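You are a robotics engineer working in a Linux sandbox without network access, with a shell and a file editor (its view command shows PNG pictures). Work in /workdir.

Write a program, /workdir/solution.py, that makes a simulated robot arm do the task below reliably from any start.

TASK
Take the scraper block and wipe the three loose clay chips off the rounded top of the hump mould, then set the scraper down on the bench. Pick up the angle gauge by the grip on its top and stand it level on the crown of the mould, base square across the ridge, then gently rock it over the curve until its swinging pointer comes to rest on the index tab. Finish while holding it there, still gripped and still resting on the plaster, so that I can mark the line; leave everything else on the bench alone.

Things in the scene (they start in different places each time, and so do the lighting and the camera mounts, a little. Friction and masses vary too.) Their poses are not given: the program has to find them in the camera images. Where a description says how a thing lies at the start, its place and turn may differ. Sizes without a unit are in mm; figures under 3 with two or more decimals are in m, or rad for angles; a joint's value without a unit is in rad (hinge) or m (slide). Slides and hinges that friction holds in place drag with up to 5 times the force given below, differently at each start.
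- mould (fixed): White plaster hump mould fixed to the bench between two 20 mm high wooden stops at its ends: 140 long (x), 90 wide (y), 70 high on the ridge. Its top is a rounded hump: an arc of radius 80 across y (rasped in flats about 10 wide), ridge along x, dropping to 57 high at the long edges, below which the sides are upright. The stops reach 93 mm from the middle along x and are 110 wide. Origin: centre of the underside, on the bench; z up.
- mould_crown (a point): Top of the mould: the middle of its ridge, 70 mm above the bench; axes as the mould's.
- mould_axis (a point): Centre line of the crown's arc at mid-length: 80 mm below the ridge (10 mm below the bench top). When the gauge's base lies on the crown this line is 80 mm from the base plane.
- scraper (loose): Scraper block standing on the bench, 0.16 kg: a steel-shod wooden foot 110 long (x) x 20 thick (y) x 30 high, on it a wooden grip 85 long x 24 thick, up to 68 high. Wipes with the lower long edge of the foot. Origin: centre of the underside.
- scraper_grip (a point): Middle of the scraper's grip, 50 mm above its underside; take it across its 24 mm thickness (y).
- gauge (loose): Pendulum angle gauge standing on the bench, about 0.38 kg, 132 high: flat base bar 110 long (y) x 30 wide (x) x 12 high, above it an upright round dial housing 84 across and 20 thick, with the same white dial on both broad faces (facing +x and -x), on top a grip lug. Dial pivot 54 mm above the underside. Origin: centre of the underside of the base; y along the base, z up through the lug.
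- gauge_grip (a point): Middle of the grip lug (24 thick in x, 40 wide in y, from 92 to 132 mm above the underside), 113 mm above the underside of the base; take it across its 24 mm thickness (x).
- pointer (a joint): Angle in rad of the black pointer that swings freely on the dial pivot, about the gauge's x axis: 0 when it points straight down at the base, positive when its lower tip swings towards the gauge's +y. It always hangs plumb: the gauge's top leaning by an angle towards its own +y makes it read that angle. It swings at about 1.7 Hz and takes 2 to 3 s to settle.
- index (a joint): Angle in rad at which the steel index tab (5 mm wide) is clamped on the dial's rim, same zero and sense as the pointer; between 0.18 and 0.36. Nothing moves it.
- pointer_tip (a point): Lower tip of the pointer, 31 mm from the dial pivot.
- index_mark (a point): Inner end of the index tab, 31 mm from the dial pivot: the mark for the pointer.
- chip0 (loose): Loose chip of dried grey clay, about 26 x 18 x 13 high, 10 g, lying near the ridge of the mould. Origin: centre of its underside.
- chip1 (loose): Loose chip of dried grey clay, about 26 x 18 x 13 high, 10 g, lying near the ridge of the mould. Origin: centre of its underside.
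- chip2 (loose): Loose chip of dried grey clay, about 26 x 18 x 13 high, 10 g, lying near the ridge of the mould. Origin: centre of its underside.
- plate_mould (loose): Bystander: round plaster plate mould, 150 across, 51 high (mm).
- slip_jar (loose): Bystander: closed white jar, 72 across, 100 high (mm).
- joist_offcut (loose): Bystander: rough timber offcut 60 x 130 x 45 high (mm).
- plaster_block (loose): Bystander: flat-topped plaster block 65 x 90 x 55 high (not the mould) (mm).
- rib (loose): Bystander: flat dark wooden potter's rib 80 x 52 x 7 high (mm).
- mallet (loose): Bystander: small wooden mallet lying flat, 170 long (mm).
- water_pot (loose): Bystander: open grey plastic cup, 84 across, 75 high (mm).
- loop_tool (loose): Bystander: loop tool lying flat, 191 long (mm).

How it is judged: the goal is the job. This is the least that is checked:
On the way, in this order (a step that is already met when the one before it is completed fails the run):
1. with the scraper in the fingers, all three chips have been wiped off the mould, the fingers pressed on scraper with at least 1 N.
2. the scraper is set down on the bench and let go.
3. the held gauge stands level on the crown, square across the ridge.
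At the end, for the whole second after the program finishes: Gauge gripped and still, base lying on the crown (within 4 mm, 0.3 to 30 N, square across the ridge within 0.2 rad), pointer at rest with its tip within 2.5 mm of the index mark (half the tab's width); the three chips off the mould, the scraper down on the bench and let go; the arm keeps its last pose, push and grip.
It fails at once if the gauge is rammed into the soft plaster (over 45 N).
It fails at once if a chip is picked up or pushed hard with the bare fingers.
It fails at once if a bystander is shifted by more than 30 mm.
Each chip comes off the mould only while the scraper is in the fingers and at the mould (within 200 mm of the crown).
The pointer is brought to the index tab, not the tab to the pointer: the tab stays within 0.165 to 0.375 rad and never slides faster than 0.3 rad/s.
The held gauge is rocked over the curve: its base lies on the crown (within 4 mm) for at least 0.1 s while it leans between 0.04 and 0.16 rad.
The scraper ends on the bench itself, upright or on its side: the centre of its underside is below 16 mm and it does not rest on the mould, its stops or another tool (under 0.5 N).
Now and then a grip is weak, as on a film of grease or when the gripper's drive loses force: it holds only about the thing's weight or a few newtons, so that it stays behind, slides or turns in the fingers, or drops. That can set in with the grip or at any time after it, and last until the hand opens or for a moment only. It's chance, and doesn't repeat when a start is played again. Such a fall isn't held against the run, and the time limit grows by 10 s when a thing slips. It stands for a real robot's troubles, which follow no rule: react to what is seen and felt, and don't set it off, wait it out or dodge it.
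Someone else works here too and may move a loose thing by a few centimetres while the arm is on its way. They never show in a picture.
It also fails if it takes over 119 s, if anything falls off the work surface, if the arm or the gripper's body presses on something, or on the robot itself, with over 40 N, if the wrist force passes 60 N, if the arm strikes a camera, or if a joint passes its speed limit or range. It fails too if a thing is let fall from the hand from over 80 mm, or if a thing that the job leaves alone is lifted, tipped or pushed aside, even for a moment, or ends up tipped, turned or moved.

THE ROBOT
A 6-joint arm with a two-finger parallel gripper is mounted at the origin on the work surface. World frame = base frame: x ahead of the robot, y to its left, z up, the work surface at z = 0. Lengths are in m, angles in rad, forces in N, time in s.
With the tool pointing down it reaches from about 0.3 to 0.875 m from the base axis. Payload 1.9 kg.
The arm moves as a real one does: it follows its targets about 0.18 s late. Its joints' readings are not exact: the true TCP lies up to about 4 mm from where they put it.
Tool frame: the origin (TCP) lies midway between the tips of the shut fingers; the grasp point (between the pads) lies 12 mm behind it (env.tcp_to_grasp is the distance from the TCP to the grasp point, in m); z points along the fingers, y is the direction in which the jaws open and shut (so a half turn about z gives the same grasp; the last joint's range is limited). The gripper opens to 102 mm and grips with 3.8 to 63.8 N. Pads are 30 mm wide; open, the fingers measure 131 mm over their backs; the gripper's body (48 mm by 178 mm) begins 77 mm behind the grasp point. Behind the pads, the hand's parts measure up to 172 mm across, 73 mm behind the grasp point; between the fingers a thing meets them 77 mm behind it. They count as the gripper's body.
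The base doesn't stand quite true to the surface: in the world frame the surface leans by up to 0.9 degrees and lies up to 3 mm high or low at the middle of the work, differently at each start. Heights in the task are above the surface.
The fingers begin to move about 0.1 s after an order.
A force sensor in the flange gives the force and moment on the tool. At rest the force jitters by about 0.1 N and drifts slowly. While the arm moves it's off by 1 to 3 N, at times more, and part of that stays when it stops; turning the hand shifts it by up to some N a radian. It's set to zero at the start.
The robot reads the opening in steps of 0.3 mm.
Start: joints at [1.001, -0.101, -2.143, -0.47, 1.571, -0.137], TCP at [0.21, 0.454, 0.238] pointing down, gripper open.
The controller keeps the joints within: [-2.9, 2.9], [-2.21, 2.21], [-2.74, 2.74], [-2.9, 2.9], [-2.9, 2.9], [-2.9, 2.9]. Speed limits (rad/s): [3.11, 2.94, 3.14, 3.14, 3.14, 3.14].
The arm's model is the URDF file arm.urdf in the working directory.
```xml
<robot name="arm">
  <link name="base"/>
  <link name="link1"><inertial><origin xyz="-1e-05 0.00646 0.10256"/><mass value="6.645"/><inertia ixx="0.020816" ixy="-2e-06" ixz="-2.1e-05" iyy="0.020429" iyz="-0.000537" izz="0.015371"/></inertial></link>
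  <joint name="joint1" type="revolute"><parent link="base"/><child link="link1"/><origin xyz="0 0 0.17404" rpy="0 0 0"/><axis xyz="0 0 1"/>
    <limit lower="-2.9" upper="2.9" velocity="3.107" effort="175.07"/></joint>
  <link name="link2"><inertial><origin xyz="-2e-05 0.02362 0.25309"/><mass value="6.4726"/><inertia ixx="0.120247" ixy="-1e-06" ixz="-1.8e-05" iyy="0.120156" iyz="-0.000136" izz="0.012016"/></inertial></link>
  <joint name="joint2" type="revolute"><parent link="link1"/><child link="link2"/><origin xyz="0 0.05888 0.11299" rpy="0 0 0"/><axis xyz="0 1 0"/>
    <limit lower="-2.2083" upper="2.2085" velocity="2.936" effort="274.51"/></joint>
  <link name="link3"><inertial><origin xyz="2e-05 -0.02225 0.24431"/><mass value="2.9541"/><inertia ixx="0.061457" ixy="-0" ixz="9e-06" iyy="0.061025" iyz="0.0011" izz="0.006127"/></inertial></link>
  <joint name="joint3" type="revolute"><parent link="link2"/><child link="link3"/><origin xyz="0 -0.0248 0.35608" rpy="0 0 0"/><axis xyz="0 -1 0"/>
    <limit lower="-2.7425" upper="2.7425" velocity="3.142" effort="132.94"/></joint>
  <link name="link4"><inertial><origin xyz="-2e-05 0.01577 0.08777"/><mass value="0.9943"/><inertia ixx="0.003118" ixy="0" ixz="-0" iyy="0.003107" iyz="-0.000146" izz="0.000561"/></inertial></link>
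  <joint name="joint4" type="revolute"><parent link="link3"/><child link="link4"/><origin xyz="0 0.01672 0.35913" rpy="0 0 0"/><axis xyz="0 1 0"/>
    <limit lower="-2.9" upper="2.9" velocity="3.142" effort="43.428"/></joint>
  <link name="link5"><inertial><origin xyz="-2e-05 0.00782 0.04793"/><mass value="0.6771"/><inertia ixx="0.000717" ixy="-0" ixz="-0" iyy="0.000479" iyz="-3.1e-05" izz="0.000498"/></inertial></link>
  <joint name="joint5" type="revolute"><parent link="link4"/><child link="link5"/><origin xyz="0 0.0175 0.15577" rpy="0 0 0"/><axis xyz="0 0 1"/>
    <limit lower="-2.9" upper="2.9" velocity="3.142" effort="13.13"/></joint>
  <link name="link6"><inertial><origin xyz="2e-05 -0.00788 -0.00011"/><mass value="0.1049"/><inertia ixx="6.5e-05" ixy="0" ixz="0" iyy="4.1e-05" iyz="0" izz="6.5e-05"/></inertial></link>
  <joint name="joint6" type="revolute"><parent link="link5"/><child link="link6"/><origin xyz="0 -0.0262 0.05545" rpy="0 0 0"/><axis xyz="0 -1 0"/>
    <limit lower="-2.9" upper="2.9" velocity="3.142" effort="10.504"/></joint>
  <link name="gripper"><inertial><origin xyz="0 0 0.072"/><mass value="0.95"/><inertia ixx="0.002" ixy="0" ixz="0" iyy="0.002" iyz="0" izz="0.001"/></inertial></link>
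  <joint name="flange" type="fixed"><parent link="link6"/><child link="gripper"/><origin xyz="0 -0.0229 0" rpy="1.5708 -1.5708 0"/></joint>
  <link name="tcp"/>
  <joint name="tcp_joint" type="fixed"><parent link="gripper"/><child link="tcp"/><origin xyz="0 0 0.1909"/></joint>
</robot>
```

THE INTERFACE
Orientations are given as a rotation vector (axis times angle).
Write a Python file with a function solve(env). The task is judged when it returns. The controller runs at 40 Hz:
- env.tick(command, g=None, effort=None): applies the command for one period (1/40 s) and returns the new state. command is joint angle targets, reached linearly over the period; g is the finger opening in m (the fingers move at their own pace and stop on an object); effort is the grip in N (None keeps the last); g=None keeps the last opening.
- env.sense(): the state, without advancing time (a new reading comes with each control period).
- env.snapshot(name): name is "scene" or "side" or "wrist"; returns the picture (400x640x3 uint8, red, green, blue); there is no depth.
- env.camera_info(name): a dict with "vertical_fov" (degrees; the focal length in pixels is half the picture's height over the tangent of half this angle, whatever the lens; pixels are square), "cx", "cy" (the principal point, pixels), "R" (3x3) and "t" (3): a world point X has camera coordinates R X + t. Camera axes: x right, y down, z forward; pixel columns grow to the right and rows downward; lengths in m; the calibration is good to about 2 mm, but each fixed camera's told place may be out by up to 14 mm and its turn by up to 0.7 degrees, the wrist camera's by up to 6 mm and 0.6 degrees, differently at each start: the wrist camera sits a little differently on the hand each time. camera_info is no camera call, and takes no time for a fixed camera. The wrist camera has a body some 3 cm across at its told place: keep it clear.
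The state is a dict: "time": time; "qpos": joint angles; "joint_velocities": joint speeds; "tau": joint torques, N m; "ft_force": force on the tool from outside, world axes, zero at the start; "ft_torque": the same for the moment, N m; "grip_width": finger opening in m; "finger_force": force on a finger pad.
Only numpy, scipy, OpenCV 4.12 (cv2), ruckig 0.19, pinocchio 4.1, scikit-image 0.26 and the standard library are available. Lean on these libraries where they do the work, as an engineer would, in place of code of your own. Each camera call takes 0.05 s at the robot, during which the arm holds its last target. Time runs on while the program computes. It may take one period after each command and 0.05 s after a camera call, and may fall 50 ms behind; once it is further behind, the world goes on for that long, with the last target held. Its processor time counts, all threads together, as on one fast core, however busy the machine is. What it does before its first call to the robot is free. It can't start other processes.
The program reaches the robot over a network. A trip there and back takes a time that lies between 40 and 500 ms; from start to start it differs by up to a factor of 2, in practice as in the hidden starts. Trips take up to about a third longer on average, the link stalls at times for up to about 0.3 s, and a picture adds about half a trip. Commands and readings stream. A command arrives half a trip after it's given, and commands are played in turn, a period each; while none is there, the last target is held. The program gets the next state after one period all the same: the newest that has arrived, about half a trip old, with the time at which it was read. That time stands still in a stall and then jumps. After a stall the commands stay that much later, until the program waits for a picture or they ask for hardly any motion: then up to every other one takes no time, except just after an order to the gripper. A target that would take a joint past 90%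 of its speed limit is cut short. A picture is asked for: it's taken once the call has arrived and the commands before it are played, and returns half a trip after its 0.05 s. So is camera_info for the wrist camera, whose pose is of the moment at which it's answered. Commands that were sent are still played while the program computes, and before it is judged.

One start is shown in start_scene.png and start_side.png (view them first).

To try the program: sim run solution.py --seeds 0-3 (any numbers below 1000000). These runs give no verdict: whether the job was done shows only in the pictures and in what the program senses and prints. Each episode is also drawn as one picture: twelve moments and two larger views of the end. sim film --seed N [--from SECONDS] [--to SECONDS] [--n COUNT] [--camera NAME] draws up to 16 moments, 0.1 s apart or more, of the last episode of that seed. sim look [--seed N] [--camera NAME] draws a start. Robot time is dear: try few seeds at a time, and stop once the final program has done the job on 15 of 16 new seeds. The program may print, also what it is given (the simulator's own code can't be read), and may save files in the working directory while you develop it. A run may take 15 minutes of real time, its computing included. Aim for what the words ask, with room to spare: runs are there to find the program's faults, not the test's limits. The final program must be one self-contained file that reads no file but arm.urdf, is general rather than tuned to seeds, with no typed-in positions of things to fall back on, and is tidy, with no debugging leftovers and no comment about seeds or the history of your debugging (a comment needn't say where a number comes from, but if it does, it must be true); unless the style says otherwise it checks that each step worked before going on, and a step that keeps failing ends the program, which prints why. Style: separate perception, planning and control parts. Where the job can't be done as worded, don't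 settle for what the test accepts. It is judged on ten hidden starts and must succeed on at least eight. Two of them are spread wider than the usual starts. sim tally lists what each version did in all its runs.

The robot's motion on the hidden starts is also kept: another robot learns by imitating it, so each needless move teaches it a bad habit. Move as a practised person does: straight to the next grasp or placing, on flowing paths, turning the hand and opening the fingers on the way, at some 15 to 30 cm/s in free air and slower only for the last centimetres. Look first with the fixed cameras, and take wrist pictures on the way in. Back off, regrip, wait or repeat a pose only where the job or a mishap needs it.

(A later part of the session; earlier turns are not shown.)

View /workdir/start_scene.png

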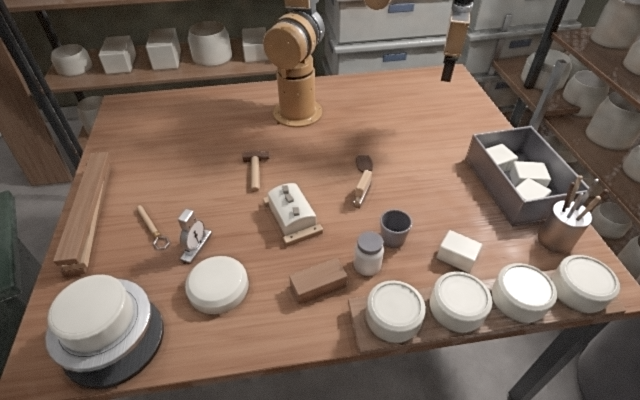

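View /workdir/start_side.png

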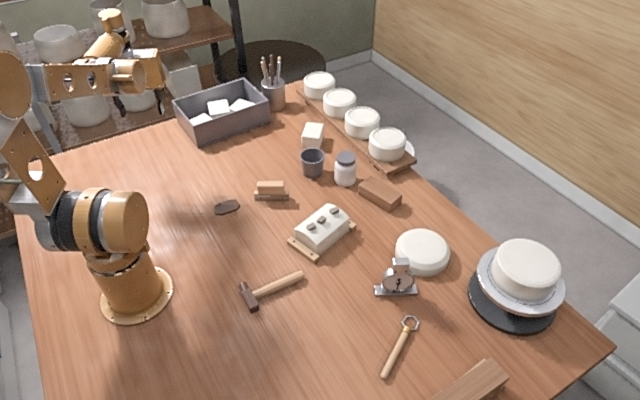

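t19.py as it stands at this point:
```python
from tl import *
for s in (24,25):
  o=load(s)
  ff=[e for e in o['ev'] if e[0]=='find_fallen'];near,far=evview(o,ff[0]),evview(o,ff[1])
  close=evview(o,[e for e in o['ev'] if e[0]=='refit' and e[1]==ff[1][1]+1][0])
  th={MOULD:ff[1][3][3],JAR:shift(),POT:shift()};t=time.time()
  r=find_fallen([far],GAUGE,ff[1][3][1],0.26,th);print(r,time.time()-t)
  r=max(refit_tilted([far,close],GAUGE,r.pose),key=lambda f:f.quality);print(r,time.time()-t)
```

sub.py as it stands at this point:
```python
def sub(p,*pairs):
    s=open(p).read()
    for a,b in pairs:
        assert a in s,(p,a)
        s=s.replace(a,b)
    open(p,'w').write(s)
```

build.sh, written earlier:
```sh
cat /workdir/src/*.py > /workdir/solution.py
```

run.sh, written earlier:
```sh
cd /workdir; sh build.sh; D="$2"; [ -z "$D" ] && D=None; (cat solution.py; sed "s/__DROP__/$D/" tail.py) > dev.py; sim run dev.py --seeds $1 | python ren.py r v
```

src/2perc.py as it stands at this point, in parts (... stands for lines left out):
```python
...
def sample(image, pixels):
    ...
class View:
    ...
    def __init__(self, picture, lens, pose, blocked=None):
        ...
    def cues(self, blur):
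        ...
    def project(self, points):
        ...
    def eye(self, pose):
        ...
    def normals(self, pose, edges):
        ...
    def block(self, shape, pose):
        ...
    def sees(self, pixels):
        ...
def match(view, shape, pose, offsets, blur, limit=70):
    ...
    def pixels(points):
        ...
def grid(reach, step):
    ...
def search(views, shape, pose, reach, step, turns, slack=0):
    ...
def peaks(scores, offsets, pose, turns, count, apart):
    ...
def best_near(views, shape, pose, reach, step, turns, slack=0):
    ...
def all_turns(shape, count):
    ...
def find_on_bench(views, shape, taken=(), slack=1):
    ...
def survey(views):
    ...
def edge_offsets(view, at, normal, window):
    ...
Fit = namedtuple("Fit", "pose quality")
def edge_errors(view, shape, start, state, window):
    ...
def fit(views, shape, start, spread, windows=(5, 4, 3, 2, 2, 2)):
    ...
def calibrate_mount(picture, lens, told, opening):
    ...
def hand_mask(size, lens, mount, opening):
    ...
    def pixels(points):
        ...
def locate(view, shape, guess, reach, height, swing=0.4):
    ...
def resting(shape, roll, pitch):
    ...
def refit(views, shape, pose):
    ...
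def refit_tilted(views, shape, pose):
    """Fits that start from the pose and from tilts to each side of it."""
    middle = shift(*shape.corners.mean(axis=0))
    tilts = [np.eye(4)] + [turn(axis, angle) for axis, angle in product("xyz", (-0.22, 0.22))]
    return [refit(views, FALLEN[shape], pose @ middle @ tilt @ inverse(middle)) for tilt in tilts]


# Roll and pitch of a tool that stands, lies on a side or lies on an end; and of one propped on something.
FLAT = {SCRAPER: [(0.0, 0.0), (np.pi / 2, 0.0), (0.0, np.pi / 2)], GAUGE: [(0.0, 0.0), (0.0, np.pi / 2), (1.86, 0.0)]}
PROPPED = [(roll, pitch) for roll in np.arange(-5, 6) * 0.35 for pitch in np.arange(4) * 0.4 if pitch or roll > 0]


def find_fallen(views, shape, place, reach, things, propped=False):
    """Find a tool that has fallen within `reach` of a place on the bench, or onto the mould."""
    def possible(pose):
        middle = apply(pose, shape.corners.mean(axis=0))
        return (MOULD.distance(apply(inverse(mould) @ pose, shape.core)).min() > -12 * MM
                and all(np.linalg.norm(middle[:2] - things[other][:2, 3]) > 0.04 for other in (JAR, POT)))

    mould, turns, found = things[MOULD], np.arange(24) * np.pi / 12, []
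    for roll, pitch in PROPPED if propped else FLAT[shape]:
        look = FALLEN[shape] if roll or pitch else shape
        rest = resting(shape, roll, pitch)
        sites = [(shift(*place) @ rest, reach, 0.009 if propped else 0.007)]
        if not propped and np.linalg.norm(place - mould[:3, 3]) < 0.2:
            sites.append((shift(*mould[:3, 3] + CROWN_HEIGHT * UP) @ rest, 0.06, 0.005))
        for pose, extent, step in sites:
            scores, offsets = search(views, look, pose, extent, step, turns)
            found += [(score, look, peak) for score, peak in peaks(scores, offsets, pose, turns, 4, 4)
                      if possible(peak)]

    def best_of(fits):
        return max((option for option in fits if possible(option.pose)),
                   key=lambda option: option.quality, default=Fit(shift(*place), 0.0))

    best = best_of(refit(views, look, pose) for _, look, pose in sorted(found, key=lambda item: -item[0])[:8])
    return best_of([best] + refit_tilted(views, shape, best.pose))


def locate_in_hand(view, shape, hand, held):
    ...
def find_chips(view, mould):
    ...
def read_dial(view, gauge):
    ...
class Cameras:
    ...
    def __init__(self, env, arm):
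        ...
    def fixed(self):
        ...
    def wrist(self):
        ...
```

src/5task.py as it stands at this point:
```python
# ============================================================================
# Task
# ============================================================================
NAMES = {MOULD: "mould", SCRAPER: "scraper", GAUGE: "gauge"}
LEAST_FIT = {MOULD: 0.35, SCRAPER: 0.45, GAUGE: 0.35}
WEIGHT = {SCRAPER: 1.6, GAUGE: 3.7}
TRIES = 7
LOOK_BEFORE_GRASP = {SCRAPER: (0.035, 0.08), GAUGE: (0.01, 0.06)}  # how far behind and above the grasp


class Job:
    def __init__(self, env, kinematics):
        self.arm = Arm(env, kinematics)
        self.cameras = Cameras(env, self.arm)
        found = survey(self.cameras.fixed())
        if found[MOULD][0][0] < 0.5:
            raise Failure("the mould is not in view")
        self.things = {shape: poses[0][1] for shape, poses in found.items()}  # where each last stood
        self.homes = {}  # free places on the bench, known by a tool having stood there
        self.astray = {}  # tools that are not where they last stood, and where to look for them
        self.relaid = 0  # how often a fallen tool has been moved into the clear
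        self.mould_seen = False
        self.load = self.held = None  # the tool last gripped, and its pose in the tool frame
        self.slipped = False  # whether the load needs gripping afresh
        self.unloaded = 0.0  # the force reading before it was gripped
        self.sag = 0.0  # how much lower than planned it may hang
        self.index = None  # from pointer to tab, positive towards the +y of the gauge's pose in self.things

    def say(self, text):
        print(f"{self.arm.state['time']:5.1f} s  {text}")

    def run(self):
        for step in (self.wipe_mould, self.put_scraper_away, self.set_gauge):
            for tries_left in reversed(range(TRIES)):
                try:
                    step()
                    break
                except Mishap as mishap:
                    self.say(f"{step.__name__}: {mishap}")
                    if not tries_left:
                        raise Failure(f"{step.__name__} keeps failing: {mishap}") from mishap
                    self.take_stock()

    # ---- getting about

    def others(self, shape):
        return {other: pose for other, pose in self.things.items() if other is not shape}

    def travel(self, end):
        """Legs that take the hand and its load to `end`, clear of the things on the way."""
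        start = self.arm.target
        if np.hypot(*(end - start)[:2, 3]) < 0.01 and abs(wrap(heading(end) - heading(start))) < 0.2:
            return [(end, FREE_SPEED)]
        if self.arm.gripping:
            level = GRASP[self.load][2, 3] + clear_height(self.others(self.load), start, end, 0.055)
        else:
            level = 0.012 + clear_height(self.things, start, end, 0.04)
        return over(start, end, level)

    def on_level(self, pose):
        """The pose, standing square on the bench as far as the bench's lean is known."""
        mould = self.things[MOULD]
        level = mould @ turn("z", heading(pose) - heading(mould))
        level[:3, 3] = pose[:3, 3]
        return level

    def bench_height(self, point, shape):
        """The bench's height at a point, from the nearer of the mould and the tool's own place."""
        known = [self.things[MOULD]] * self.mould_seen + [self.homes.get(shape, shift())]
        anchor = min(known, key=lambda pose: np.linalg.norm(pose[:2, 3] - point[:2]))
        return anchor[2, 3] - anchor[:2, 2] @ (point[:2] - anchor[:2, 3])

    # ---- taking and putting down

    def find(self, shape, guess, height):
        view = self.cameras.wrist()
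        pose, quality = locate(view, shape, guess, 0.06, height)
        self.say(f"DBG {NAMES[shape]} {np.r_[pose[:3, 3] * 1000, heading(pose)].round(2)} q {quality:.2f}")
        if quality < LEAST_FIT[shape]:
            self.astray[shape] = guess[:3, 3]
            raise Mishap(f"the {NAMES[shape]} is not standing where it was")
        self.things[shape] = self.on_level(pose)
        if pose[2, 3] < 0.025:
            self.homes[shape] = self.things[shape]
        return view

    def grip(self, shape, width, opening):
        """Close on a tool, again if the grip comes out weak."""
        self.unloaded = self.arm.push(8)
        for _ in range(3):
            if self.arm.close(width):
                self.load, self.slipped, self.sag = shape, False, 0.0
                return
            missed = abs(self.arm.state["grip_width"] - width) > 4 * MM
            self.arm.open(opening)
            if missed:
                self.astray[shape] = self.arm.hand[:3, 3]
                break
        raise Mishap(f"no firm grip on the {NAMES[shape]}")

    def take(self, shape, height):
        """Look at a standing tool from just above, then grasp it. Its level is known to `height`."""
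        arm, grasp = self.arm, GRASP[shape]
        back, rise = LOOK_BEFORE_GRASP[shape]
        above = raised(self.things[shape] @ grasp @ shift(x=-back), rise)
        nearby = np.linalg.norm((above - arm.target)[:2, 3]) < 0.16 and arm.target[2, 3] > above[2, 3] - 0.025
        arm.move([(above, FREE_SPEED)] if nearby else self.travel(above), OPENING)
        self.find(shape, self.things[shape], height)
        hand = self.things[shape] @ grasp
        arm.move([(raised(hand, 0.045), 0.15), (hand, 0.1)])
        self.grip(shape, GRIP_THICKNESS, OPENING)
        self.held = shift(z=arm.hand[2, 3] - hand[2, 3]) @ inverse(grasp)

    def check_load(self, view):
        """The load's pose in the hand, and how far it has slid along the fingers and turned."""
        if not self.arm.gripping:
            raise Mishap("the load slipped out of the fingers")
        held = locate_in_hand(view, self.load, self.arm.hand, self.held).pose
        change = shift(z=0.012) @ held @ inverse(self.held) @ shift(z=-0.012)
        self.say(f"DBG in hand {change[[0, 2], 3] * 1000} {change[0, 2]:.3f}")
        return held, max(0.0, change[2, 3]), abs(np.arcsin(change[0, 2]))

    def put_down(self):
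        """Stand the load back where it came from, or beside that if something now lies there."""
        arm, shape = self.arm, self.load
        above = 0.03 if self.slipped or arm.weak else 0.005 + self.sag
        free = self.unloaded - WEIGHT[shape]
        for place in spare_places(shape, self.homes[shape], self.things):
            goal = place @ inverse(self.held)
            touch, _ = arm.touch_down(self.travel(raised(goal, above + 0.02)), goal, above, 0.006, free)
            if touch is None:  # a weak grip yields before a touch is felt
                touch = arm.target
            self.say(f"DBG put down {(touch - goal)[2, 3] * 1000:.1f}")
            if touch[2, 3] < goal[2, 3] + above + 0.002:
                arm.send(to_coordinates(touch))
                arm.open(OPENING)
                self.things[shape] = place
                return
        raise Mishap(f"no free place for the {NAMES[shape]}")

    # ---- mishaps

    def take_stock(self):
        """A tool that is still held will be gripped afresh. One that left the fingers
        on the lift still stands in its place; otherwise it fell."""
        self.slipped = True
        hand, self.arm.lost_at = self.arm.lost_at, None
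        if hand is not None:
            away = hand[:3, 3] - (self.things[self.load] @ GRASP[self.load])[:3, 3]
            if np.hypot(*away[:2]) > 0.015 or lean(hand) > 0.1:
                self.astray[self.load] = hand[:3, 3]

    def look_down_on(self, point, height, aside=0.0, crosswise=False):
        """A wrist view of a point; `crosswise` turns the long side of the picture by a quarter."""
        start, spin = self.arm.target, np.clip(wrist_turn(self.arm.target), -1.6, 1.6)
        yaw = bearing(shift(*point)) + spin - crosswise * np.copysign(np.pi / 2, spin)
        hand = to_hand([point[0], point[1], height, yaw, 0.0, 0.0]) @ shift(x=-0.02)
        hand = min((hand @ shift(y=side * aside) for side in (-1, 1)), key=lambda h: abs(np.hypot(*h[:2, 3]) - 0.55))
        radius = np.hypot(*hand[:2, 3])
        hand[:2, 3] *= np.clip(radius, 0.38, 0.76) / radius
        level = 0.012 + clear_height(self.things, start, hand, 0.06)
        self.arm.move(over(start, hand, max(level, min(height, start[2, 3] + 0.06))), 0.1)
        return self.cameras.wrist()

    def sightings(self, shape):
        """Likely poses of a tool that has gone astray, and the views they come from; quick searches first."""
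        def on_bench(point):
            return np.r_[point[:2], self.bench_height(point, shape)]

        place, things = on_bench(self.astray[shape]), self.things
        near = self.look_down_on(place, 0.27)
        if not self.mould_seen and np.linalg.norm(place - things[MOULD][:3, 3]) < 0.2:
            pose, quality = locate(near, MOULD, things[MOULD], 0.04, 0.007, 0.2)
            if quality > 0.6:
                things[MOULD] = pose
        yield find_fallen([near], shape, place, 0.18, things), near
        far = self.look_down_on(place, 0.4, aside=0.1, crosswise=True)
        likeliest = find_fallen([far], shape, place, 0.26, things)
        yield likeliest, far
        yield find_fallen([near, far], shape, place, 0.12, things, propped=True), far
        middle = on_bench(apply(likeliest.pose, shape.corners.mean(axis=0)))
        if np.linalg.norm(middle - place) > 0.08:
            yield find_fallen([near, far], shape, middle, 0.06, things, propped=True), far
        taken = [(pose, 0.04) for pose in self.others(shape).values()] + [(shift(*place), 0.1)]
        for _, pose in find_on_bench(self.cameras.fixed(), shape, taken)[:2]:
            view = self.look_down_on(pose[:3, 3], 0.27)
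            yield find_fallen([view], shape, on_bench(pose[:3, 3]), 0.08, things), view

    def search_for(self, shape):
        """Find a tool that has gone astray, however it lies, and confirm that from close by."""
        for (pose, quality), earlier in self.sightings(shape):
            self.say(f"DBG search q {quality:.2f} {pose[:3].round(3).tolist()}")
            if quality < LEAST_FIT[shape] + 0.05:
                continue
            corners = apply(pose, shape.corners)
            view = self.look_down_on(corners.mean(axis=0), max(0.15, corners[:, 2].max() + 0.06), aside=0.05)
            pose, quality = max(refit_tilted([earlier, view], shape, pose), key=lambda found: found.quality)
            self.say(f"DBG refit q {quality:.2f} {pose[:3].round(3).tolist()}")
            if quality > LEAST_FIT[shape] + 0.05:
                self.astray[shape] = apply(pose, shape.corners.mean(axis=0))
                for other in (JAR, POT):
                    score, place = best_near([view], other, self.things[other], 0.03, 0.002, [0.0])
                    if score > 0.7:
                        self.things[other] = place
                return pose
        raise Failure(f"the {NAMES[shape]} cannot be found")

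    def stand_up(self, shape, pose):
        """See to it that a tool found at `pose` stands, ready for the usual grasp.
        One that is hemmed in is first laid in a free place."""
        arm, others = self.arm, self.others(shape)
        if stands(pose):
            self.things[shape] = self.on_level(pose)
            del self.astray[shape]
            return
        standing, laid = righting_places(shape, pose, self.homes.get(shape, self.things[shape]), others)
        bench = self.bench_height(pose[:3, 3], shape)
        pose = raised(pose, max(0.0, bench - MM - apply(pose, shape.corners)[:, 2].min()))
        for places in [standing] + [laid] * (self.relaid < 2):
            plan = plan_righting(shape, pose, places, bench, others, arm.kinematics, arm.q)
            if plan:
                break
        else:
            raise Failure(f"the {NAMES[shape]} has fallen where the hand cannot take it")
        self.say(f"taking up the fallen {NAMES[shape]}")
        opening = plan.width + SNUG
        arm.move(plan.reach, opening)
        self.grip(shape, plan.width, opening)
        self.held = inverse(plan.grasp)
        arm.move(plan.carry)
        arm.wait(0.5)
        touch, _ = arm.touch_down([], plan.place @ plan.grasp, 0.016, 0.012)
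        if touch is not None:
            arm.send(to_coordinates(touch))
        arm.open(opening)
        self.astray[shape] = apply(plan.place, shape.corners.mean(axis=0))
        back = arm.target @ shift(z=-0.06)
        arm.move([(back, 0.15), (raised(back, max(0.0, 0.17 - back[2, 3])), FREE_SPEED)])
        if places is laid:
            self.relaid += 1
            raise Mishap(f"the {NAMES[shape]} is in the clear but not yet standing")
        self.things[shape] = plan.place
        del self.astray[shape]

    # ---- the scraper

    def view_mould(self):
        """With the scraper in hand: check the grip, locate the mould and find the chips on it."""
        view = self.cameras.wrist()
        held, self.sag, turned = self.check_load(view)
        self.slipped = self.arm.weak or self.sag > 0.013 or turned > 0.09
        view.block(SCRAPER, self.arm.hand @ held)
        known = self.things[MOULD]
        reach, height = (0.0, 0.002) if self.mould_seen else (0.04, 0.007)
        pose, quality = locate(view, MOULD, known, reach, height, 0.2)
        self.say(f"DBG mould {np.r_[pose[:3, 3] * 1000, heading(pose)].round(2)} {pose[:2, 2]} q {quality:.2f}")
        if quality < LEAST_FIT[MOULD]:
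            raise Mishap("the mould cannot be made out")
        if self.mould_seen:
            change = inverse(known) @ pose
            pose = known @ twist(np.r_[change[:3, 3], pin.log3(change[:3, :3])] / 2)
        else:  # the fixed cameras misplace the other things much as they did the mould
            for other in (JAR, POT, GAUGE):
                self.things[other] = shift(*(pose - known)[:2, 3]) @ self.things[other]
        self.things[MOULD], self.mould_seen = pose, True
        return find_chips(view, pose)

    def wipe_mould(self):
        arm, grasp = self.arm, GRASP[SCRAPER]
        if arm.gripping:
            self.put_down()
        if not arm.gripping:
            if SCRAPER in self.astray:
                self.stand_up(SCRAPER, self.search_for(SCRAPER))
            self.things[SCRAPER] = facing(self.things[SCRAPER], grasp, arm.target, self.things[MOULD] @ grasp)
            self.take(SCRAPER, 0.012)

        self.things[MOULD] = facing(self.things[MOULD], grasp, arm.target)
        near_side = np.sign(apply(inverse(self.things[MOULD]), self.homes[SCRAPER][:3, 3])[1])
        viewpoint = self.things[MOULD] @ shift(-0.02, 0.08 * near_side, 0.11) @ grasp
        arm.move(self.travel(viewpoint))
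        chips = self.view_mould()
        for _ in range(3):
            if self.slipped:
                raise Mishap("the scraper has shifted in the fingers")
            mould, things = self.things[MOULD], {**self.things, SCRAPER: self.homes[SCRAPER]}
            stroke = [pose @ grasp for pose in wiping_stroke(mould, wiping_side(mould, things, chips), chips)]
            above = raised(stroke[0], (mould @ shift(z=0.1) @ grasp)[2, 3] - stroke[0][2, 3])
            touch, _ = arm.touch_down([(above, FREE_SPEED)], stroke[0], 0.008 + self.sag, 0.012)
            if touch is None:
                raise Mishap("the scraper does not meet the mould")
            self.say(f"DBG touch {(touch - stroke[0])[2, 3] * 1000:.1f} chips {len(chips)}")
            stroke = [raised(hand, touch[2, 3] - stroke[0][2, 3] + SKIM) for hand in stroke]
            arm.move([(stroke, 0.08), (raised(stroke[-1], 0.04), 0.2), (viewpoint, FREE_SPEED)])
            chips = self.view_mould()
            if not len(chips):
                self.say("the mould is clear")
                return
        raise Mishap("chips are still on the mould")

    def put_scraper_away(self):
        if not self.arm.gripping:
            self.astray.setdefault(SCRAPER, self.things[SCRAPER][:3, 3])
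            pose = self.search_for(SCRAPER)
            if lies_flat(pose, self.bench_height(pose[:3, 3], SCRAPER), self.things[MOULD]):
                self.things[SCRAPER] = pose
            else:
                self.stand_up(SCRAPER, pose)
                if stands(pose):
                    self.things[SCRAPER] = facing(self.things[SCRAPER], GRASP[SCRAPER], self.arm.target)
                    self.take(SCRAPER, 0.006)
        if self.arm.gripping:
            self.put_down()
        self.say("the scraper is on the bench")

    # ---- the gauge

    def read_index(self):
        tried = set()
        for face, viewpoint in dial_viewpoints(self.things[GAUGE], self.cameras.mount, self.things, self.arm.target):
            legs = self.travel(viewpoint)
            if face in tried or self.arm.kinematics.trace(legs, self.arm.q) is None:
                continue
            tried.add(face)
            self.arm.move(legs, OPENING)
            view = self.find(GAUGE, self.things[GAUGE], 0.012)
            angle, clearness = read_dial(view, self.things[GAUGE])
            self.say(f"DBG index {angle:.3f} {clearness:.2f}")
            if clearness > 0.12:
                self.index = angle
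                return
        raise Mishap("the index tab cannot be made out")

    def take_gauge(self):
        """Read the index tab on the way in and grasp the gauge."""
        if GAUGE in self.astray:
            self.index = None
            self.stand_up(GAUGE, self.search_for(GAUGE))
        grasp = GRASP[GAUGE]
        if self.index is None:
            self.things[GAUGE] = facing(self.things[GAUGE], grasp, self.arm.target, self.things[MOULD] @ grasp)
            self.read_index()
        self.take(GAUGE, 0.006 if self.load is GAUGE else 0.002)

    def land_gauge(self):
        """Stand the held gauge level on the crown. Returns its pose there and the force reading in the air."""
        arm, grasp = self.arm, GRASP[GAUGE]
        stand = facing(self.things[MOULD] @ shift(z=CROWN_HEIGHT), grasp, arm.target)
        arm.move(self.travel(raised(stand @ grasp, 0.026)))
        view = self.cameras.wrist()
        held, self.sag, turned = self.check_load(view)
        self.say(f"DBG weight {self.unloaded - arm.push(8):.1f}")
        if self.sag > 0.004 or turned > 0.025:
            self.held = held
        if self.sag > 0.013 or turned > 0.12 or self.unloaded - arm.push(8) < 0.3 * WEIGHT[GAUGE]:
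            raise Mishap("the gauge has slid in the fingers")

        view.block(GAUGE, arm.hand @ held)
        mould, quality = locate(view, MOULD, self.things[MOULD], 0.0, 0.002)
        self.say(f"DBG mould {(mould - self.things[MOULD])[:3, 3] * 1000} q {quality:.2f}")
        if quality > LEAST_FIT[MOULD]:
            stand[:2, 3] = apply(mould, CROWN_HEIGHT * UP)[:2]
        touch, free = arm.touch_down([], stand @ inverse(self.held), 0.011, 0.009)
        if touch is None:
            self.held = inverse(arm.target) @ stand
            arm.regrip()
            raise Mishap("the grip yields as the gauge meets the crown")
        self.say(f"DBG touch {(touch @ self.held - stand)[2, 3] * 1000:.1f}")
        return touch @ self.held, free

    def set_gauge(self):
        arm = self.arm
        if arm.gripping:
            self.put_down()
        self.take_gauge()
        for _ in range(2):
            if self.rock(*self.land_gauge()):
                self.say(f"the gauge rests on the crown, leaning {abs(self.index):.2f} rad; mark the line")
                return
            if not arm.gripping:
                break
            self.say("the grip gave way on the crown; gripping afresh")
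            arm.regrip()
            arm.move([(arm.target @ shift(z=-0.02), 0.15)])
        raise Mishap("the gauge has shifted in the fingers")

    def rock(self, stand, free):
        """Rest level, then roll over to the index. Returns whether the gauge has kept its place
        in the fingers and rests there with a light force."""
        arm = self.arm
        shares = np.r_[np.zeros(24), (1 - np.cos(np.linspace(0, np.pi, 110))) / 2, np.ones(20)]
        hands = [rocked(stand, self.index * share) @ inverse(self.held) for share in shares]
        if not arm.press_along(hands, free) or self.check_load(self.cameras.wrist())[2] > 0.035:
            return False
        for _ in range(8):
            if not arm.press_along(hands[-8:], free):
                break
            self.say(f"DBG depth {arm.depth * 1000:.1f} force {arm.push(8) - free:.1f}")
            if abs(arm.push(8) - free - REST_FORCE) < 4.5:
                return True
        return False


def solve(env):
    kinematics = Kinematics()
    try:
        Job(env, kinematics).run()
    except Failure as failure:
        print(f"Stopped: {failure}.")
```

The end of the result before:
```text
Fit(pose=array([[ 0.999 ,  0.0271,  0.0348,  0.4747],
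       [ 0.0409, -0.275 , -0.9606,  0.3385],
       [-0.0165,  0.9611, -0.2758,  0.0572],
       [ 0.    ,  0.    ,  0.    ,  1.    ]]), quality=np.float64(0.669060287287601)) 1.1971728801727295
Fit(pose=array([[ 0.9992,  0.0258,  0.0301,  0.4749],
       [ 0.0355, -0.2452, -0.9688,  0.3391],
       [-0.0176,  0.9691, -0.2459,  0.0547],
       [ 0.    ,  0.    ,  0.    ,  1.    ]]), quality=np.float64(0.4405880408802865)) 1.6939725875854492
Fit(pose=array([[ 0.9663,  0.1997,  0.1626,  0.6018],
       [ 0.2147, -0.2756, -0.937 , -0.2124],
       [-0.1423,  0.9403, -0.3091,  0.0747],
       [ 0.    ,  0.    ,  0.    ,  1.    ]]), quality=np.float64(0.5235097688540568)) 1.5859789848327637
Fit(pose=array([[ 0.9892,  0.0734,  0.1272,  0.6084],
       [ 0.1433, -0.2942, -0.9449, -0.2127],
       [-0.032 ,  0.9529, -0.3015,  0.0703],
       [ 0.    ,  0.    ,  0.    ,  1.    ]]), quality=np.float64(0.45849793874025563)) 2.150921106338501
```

```bash
cd /workdir && cat >> t19.py <<'EOF'
  c=apply(r.pose,GAUGE.corners.mean(0));c[2]=0.003
  r2=find_fallen([far,close],GAUGE,c,0.05,th);print('BOTH',r2,time.time()-t)
  r3=find_fallen([close],GAUGE,c,0.05,th);print('CLOSE',r3,time.time()-t)
  tile([draw(v,[(GAUGE,x.pose)],1)[:340] for x in (r,r2,r3) for v in(far,close)],2,f'm{s}.png')
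cv2.imwrite('m.png',np.hstack([cv2.imread('m24.png'),cv2.imread('m25.png')])[::1,::1])
EOF
python t19.py | grep -A3 -E "BOTH|CLOSE"
```

View /workdir/m.png

```text
BOTH Fit(pose=array([[ 0.9992,  0.0261,  0.0302,  0.4749],
       [ 0.0357, -0.2452, -0.9688,  0.3391],
       [-0.0179,  0.9691, -0.2459,  0.0547],
       [ 0.    ,  0.    ,  0.    ,  1.    ]]), quality=np.float64(0.44401114109002604)) 3.157851219177246
CLOSE Fit(pose=array([[ 0.9872,  0.1525,  0.046 ,  0.4696],
       [ 0.0809, -0.2314, -0.9695,  0.3108],
       [-0.1372,  0.9608, -0.2408,  0.0694],
       [ 0.    ,  0.    ,  0.    ,  1.    ]]), quality=np.float64(0.48391852272510366)) 3.7655880451202393
--
BOTH Fit(pose=array([[ 0.9877,  0.0412,  0.1511,  0.6055],
       [ 0.156 , -0.1776, -0.9717, -0.2116],
       [-0.0132,  0.9832, -0.1818,  0.0541],
       [ 0.    ,  0.    ,  0.    ,  1.    ]]), quality=np.float64(0.5416383992652789)) 3.6681365966796875
CLOSE Fit(pose=array([[ 0.9876,  0.0451,  0.1501,  0.6055],
       [ 0.1558, -0.1766, -0.9719, -0.2117],
       [-0.0174,  0.9832, -0.1815,  0.0542],
       [ 0.    ,  0.    ,  0.    ,  1.    ]]), quality=np.float64(0.5531226918192664)) 4.436889171600342
```

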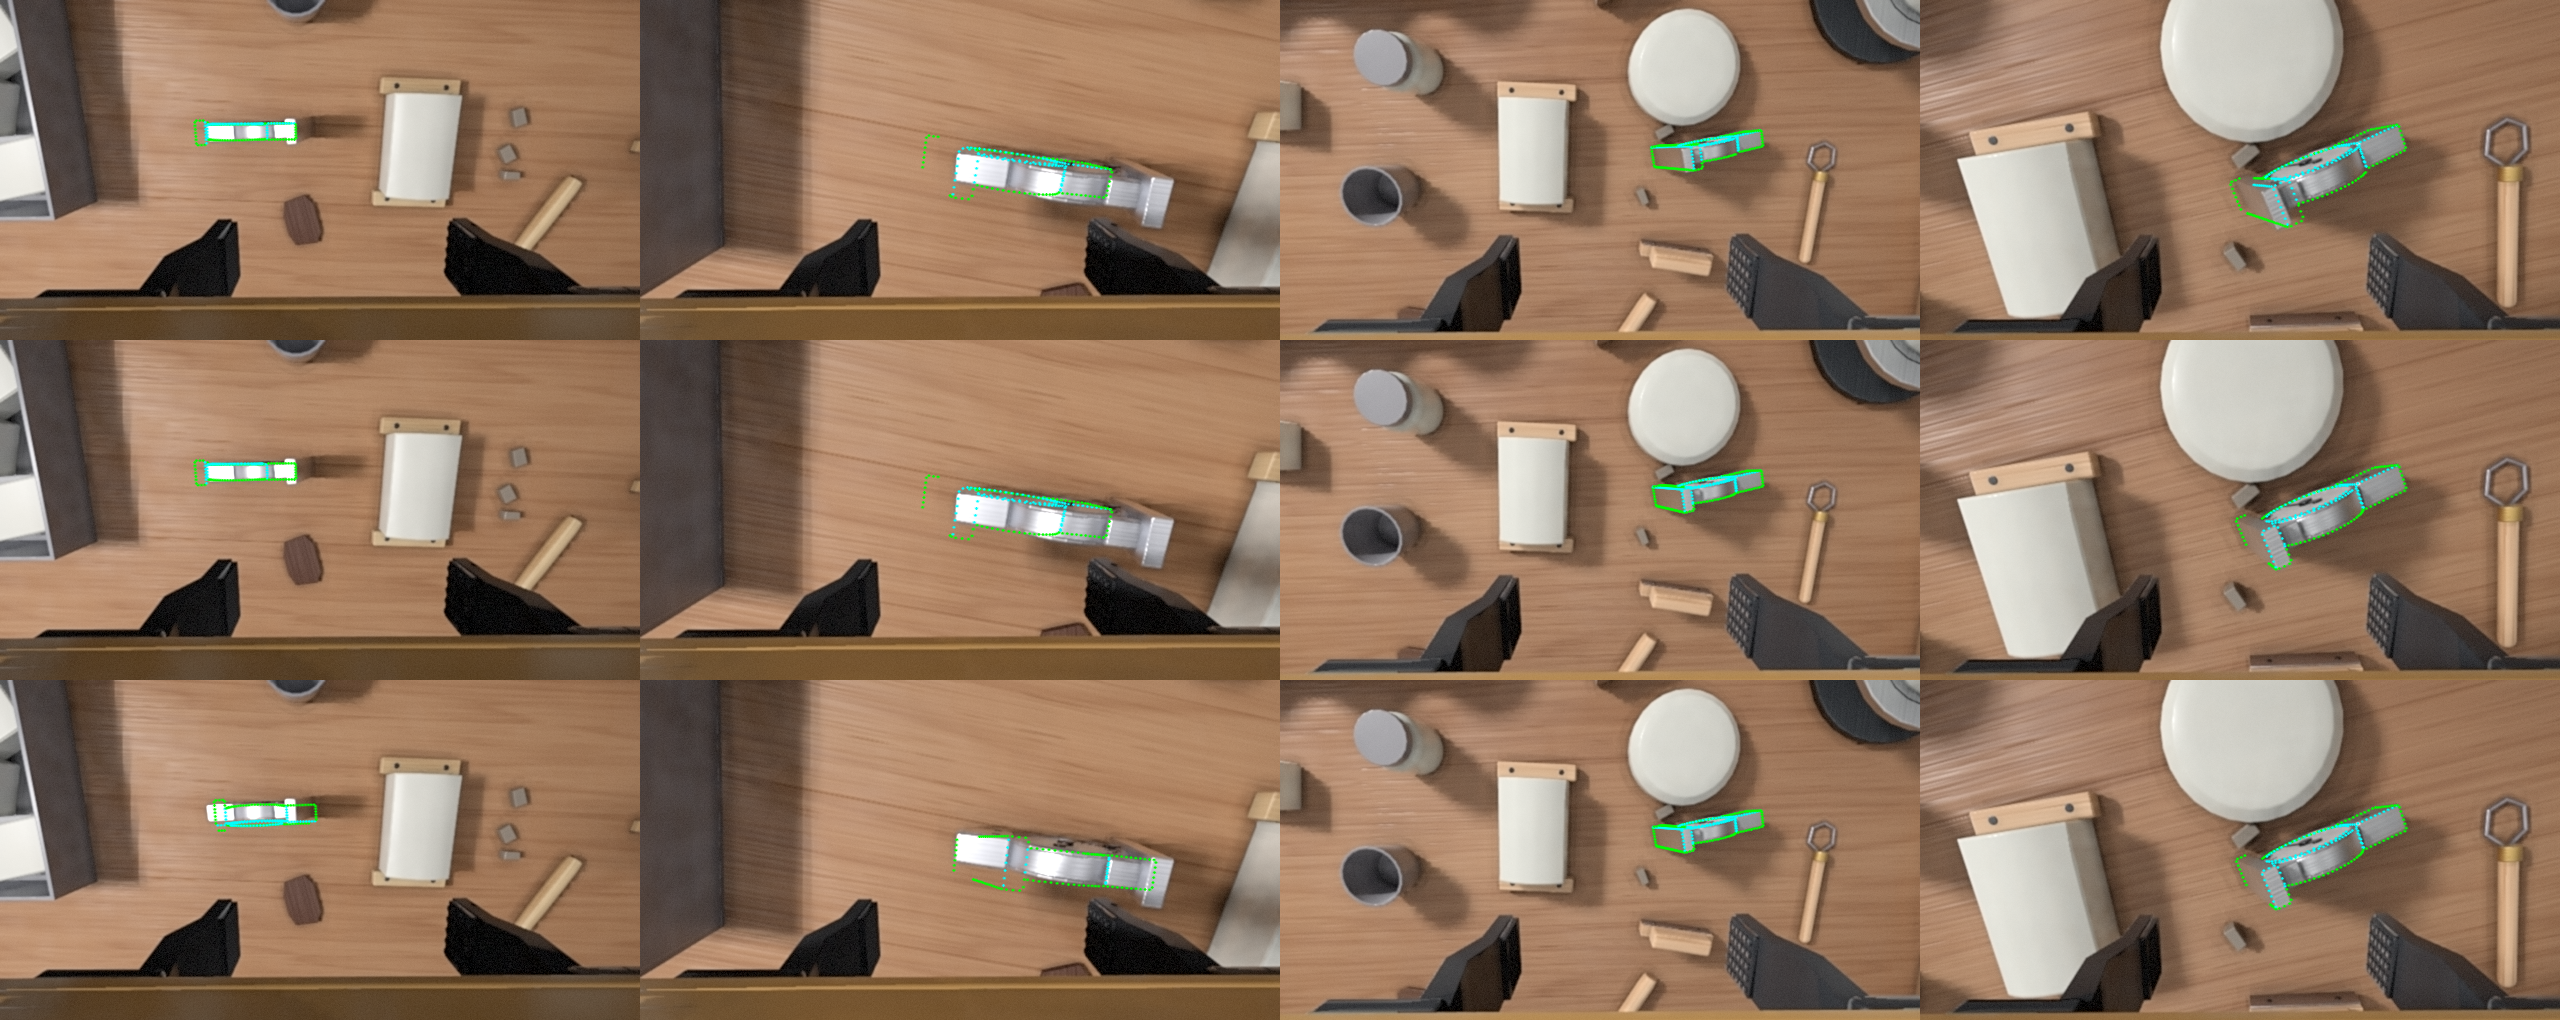

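```bash
cd /workdir && python - <<'EOF'
from sub import sub
sub('src/2perc.py',('''    return best_of([best] + refit_tilted(views, shape, best.pose))
''','''    middle = shift(*apply(best.pose, shape.corners.mean(axis=0)))
    turned = best_near(views, FALLEN[shape], middle @ turn("z", np.pi) @ inverse(middle) @ best.pose, 0.04, 0.003, [0.0])
    return best_of([best] + refit_tilted(views, shape, best.pose) + refit_tilted(views, shape, turned[1]))
'''),('(1.86, 0.0)]}','(1.78, 0.0)]}'))
EOF
sh build.sh; python t19.py
```

```text
Fit(pose=array([[-0.998 ,  0.0179, -0.0611,  0.4817],
       [-0.0574,  0.1626,  0.985 ,  0.1942],
       [ 0.0275,  0.9865, -0.1612,  0.0565],
       [ 0.    ,  0.    ,  0.    ,  1.    ]]), quality=np.float64(0.785404535132551)) 1.7070999145507812
Fit(pose=array([[-0.9985,  0.0016, -0.0555,  0.4814],
       [-0.0543,  0.1778,  0.9826,  0.193 ],
       [ 0.0115,  0.9841, -0.1775,  0.0613],
       [ 0.    ,  0.    ,  0.    ,  1.    ]]), quality=np.float64(0.5764932388674723)) 2.287768602371216
BOTH Fit(pose=array([[-0.9984,  0.0013, -0.056 ,  0.4814],
       [-0.0549,  0.1781,  0.9825,  0.1929],
       [ 0.0112,  0.984 , -0.1777,  0.0613],
       [ 0.    ,  0.    ,  0.    ,  1.    ]]), quality=np.float64(0.5735362473464654)) 4.253991365432739
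CLOSE Fit(pose=array([[-0.9955, -0.0617, -0.072 ,  0.4822],
       [-0.0847,  0.2379,  0.9676,  0.1843],
       [-0.0426,  0.9693, -0.242 ,  0.0533],
       [ 0.    ,  0.    ,  0.    ,  1.    ]]), quality=np.float64(0.49107378222277687)) 5.23236083984375
Fit(pose=array([[ 0.9898,  0.0738,  0.1219,  0.6092],
       [ 0.1349, -0.2102, -0.9683, -0.2049],
       [-0.0459,  0.9749, -0.218 ,  0.0736],
       [ 0.    ,  0.    ,  0.    ,  1.    ]]), quality=np.float64(0.528133829214867)) 2.069575309753418
Fit(pose=array([[ 0.9877,  0.0408,  0.1507,  0.6056],
       [ 0.1556, -0.1776, -0.9717, -0.2116],
       [-0.0129,  0.9833, -0.1818,  0.054 ],
       [ 0.    ,  0.    ,  0.    ,  1.    ]]), quality=np.float64(0.5483805347958955)) 2.7326974868774414
BOTH Fit(pose=array([[ 0.9877,  0.0406,  0.151 ,  0.6055],
       [ 0.1559, -0.1775, -0.9717, -0.2116],
       [-0.0127,  0.9833, -0.1816,  0.0541],
       [ 0.    ,  0.    ,  0.    ,  1.    ]]), quality=np.float64(0.5470981961990137)) 5.258967876434326
CLOSE Fit(pose=array([[ 0.9876,  0.0441,  0.1506,  0.6055],
       [ 0.1561, -0.1766, -0.9718, -0.2116],
       [-0.0162,  0.9833, -0.1813,  0.0543],
       [ 0.    ,  0.    ,  0.    ,  1.    ]]), quality=np.float64(0.5440662238667825)) 6.453943252563477
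```

```bash
cd /workdir && python - <<'EOF'
from sub import sub
sub('src/2perc.py',('(1.78, 0.0)]}','(1.75, 0.0)]}'))
sub('src/5task.py',('if quality < LEAST_FIT[shape] + 0.05:','if quality < SURE_FIT - 0.03:'),('if quality > LEAST_FIT[shape] + 0.05:','if quality > SURE_FIT:'),
('WEIGHT = {','SURE_FIT = 0.46  # for a tool whose attitude is not known\nWEIGHT = {'))
EOF
sh run.sh 25 '{2:-8.0}'; sh run.sh 24 '{2:8.7}'
```

```text
seed 25: ran (74.87 s, 3.36 s of it while the program computed)
  peaks (forces smoothed over 0.04 s; joint_speed as a share of its limit): {'wrist_N': 14.8, 'joint_speed': 0.66}
  printed:
      7.9 s  DBG scraper [ 450.11 -230.91   -0.33    1.34] q 0.69
     12.6 s  DBG in hand [-0.135 -1.96 ] 0.006
     12.6 s  DBG mould [623.02 -27.22   2.98  -0.09] [ 0.005 -0.001] q 0.75
     17.1 s  DBG touch -5.3 chips 1849
     20.3 s  DBG in hand [-0.137 -1.973] 0.006
     20.3 s  DBG mould [621.71 -28.04   2.31  -0.09] [0.006 0.   ] q 0.79
     20.3 s  the mould is clear
     23.9 s  DBG put down 0.0
     24.4 s  the scraper is on the bench
     27.6 s  DBG gauge [632.23 286.93   0.49   0.99] q 0.53
     27.6 s  DBG index -0.300 0.51
     29.6 s  DBG gauge [630.69 285.2    0.82   0.97] q 0.71
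     34.4 s  DBG in hand [-0.238 -1.438] 0.013
     34.4 s  DBG weight 3.5
     34.4 s  DBG mould [-2.996  0.885 -0.344] q 0.78
     37.5 s  DBG touch -0.8
    INJECT weak 39.5083
     40.0 s  the grip gave way on the crown; gripping afresh
     42.9 s  DBG in hand [0.477 2.834] -0.029
     42.9 s  DBG weight 3.9
     42.9 s  DBG mould [-3.15   0.2   -0.561] q 0.77
     45.5 s  DBG touch 0.7
     50.0 s  DBG in hand [-1.584  1.784] -0.063
     50.0 s  the grip gave way on the crown; gripping afresh
     51.4 s  set_gauge: the gauge has shifted in the fingers
     57.7 s  DBG put down 2.2
     59.9 s  DBG gauge [644.23 273.6    0.66   0.97] q 0.63
     65.0 s  DBG in hand [-1.004 -1.519] 0.014
     65.0 s  DBG weight 4.3
     65.0 s  DBG mould [-3.155  0.751 -1.009] q 0.78
     68.1 s  DBG touch -0.9
     72.6 s  DBG in hand [-1.146 -1.382] 0.012
     72.9 s  DBG depth 0.1 force 9.5
     72.9 s  the gauge rests on the crown, leaning 0.30 rad; mark the line
seed 25 drawn, picture: /workdir/pics/film_73_25.png
1 run
seed 24: ran (86.25 s, 6.91 s of it while the program computed)
  peaks (forces smoothed over 0.04 s; joint_speed as a share of its limit): {'wrist_N': 23.42, 'joint_speed': 0.63}; upsets: ['scraper was moved 35 mm at 7.1 s']
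  printed:
      8.7 s  DBG scraper [ 461.56 -357.42   -1.36    1.39] q 0.80
     13.7 s  DBG in hand [0.137 0.764] 0.000
     13.7 s  DBG mould [464.31  32.18   2.71  -0.01] [-0.004 -0.003] q 0.73
     17.0 s  DBG touch 0.5 chips 1651
     20.1 s  DBG in hand [0.149 0.733] 0.001
     20.1 s  DBG mould [463.97  30.64   2.35  -0.01] [-0.007 -0.002] q 0.80
     20.1 s  the mould is clear
     24.3 s  DBG put down 0.0
     25.0 s  the scraper is on the bench
     29.4 s  DBG gauge [400.35 330.76   9.     0.36] q 0.53
     29.4 s  DBG index 0.335 0.61
     31.7 s  DBG gauge [396.86 328.09   8.47   0.35] q 0.71
     36.5 s  DBG in hand [-0.679 -2.872] 0.012
     36.5 s  DBG weight 2.6
     36.5 s  DBG mould [-1.682  0.274 -0.274] q 0.70
     38.6 s  DBG touch 2.7
    INJECT drop 42.325
     43.2 s  DBG in hand [0.018 0.006] 0.148
     43.2 s  the grip gave way on the crown; gripping afresh
     44.0 s  set_gauge: no firm grip to be had
     45.9 s  DBG search q 0.30 [[0.004, -1.0, -0.008, 0.433], [1.0, 0.004, 0.002, 0.072], [-0.002, -0.008, 1.0, 0.083]]
     50.0 s  DBG search q 0.73 [[-0.989, 0.066, 0.129, 0.471], [0.139, 0.169, 0.976, 0.186], [0.043, 0.983, -0.176, 0.062]]
     53.7 s  DBG refit q 0.54 [[-0.993, 0.016, 0.113, 0.473], [0.114, 0.178, 0.977, 0.186], [-0.004, 0.984, -0.178, 0.061]]
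     53.7 s  taking up the fallen gauge
     70.0 s  DBG gauge [401.16 331.57   9.24  -2.29] q 0.49
     70.0 s  DBG index -0.330 0.55
     72.0 s  DBG gauge [399.98 327.55   6.49  -2.27] q 0.66
     76.9 s  DBG in hand [-0.195 -2.765] -0.004
     76.9 s  DBG weight 4.0
     76.9 s  DBG mould [ 0.086 -1.514  0.214] q 0.72
     79.5 s  DBG touch 0.6
     84.0 s  DBG in hand [-1.105  0.056] -0.002
     84.2 s  DBG depth -0.3 force 9.2
     84.2 s  the gauge rests on the crown, leaning 0.33 rad; mark the line
seed 24 drawn, picture: /workdir/pics/film_74_24.png
1 run
```

View /workdir/pics/film_74_24.png

```bash
cd /workdir && sim film --seed 24 --from 85.5 --to 86.2 --n 1 --camera scene; sim film --help | head -30; cat endv.py; python -c "
import cv2,glob
for f in glob.glob('pics/part_*_24.png')+['pics/film_74_24.png']: print(f,cv2.imread(f).shape)"
```

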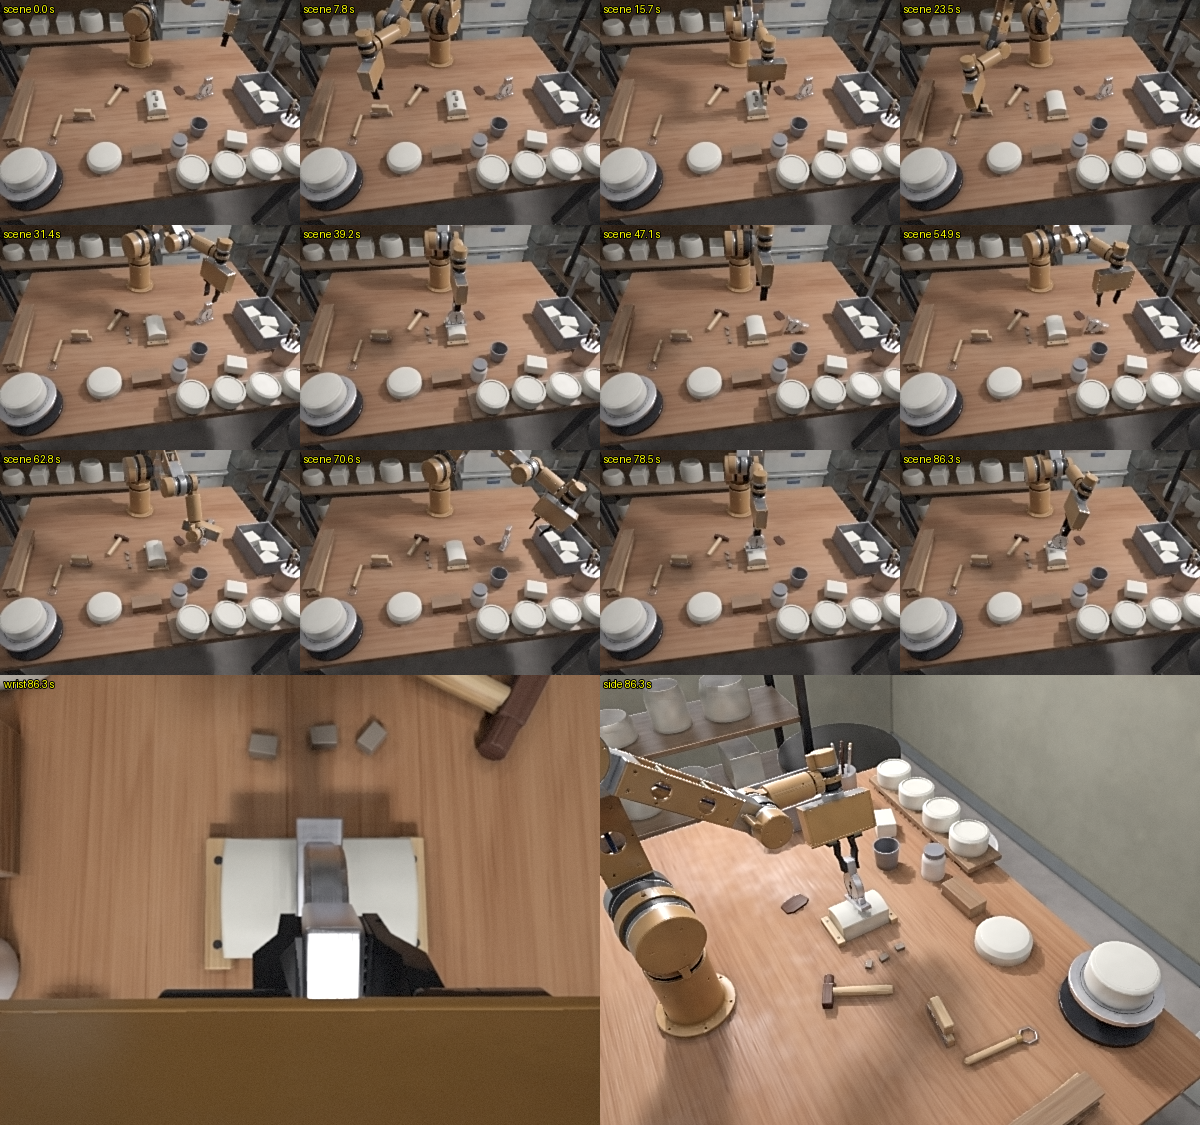

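```text
picture: /workdir/pics/part_3_24.png
usage: sim film [-h] [--seed SEED] [--from START] [--to STOP] [--n N]
                [--camera CAMERA]

options:
  -h, --help       show this help message and exit
  --seed SEED
  --from START
  --to STOP
  --n N
  --camera CAMERA
from tl import *
K=Kinematics();ims=[]
for s in sys.argv[1:]:
    o=load(s);n,p,st,_=o['pics'][-1];c=o['info']['scene'];v=View(p,c,campose(c));H=K.hand(st['qpos']);T=H@inverse(GRASP[GAUGE])
    T=best_near([v],GAUGE,T,.03,.0015,[0])[1];sd=np.sign(v.eye(T)[0])
    y,z=np.meshgrid(np.linspace(-50,50,300),np.linspace(100,-10,330))
    im=cv2.remap(p[...,::-1],v.project(apply(T,np.stack([y*0+sd*12,y*sd,z],-1)*MM)).astype(np.float32),None,cv2.INTER_LANCZOS4)
    g=im[60:220,80:220];im=np.clip((im-float(g.min()))*240/(np.percentile(g,95)-g.min()),0,255).astype(np.uint8)
    cv2.putText(im,f'{s} lean {lean(H):.2f}',(3,14),0,.5,(0,0,255))
    u=v.project(T[:3,3]).astype(int);w=cv2.resize(np.pad(p[...,::-1],((99,99),(99,99),(0,0)))[u[1]+99-45:u[1]+99+55,u[0]+99-75:u[0]+99+75],None,fx=2,fy=2,interpolation=cv2.INTER_CUBIC)
    ims.append(np.vstack([im,w]))
tile(ims,min(6,len(ims)))
pics/part_3_24.png (450, 1200, 3)
pics/film_74_24.png (1125, 1200, 3)
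```

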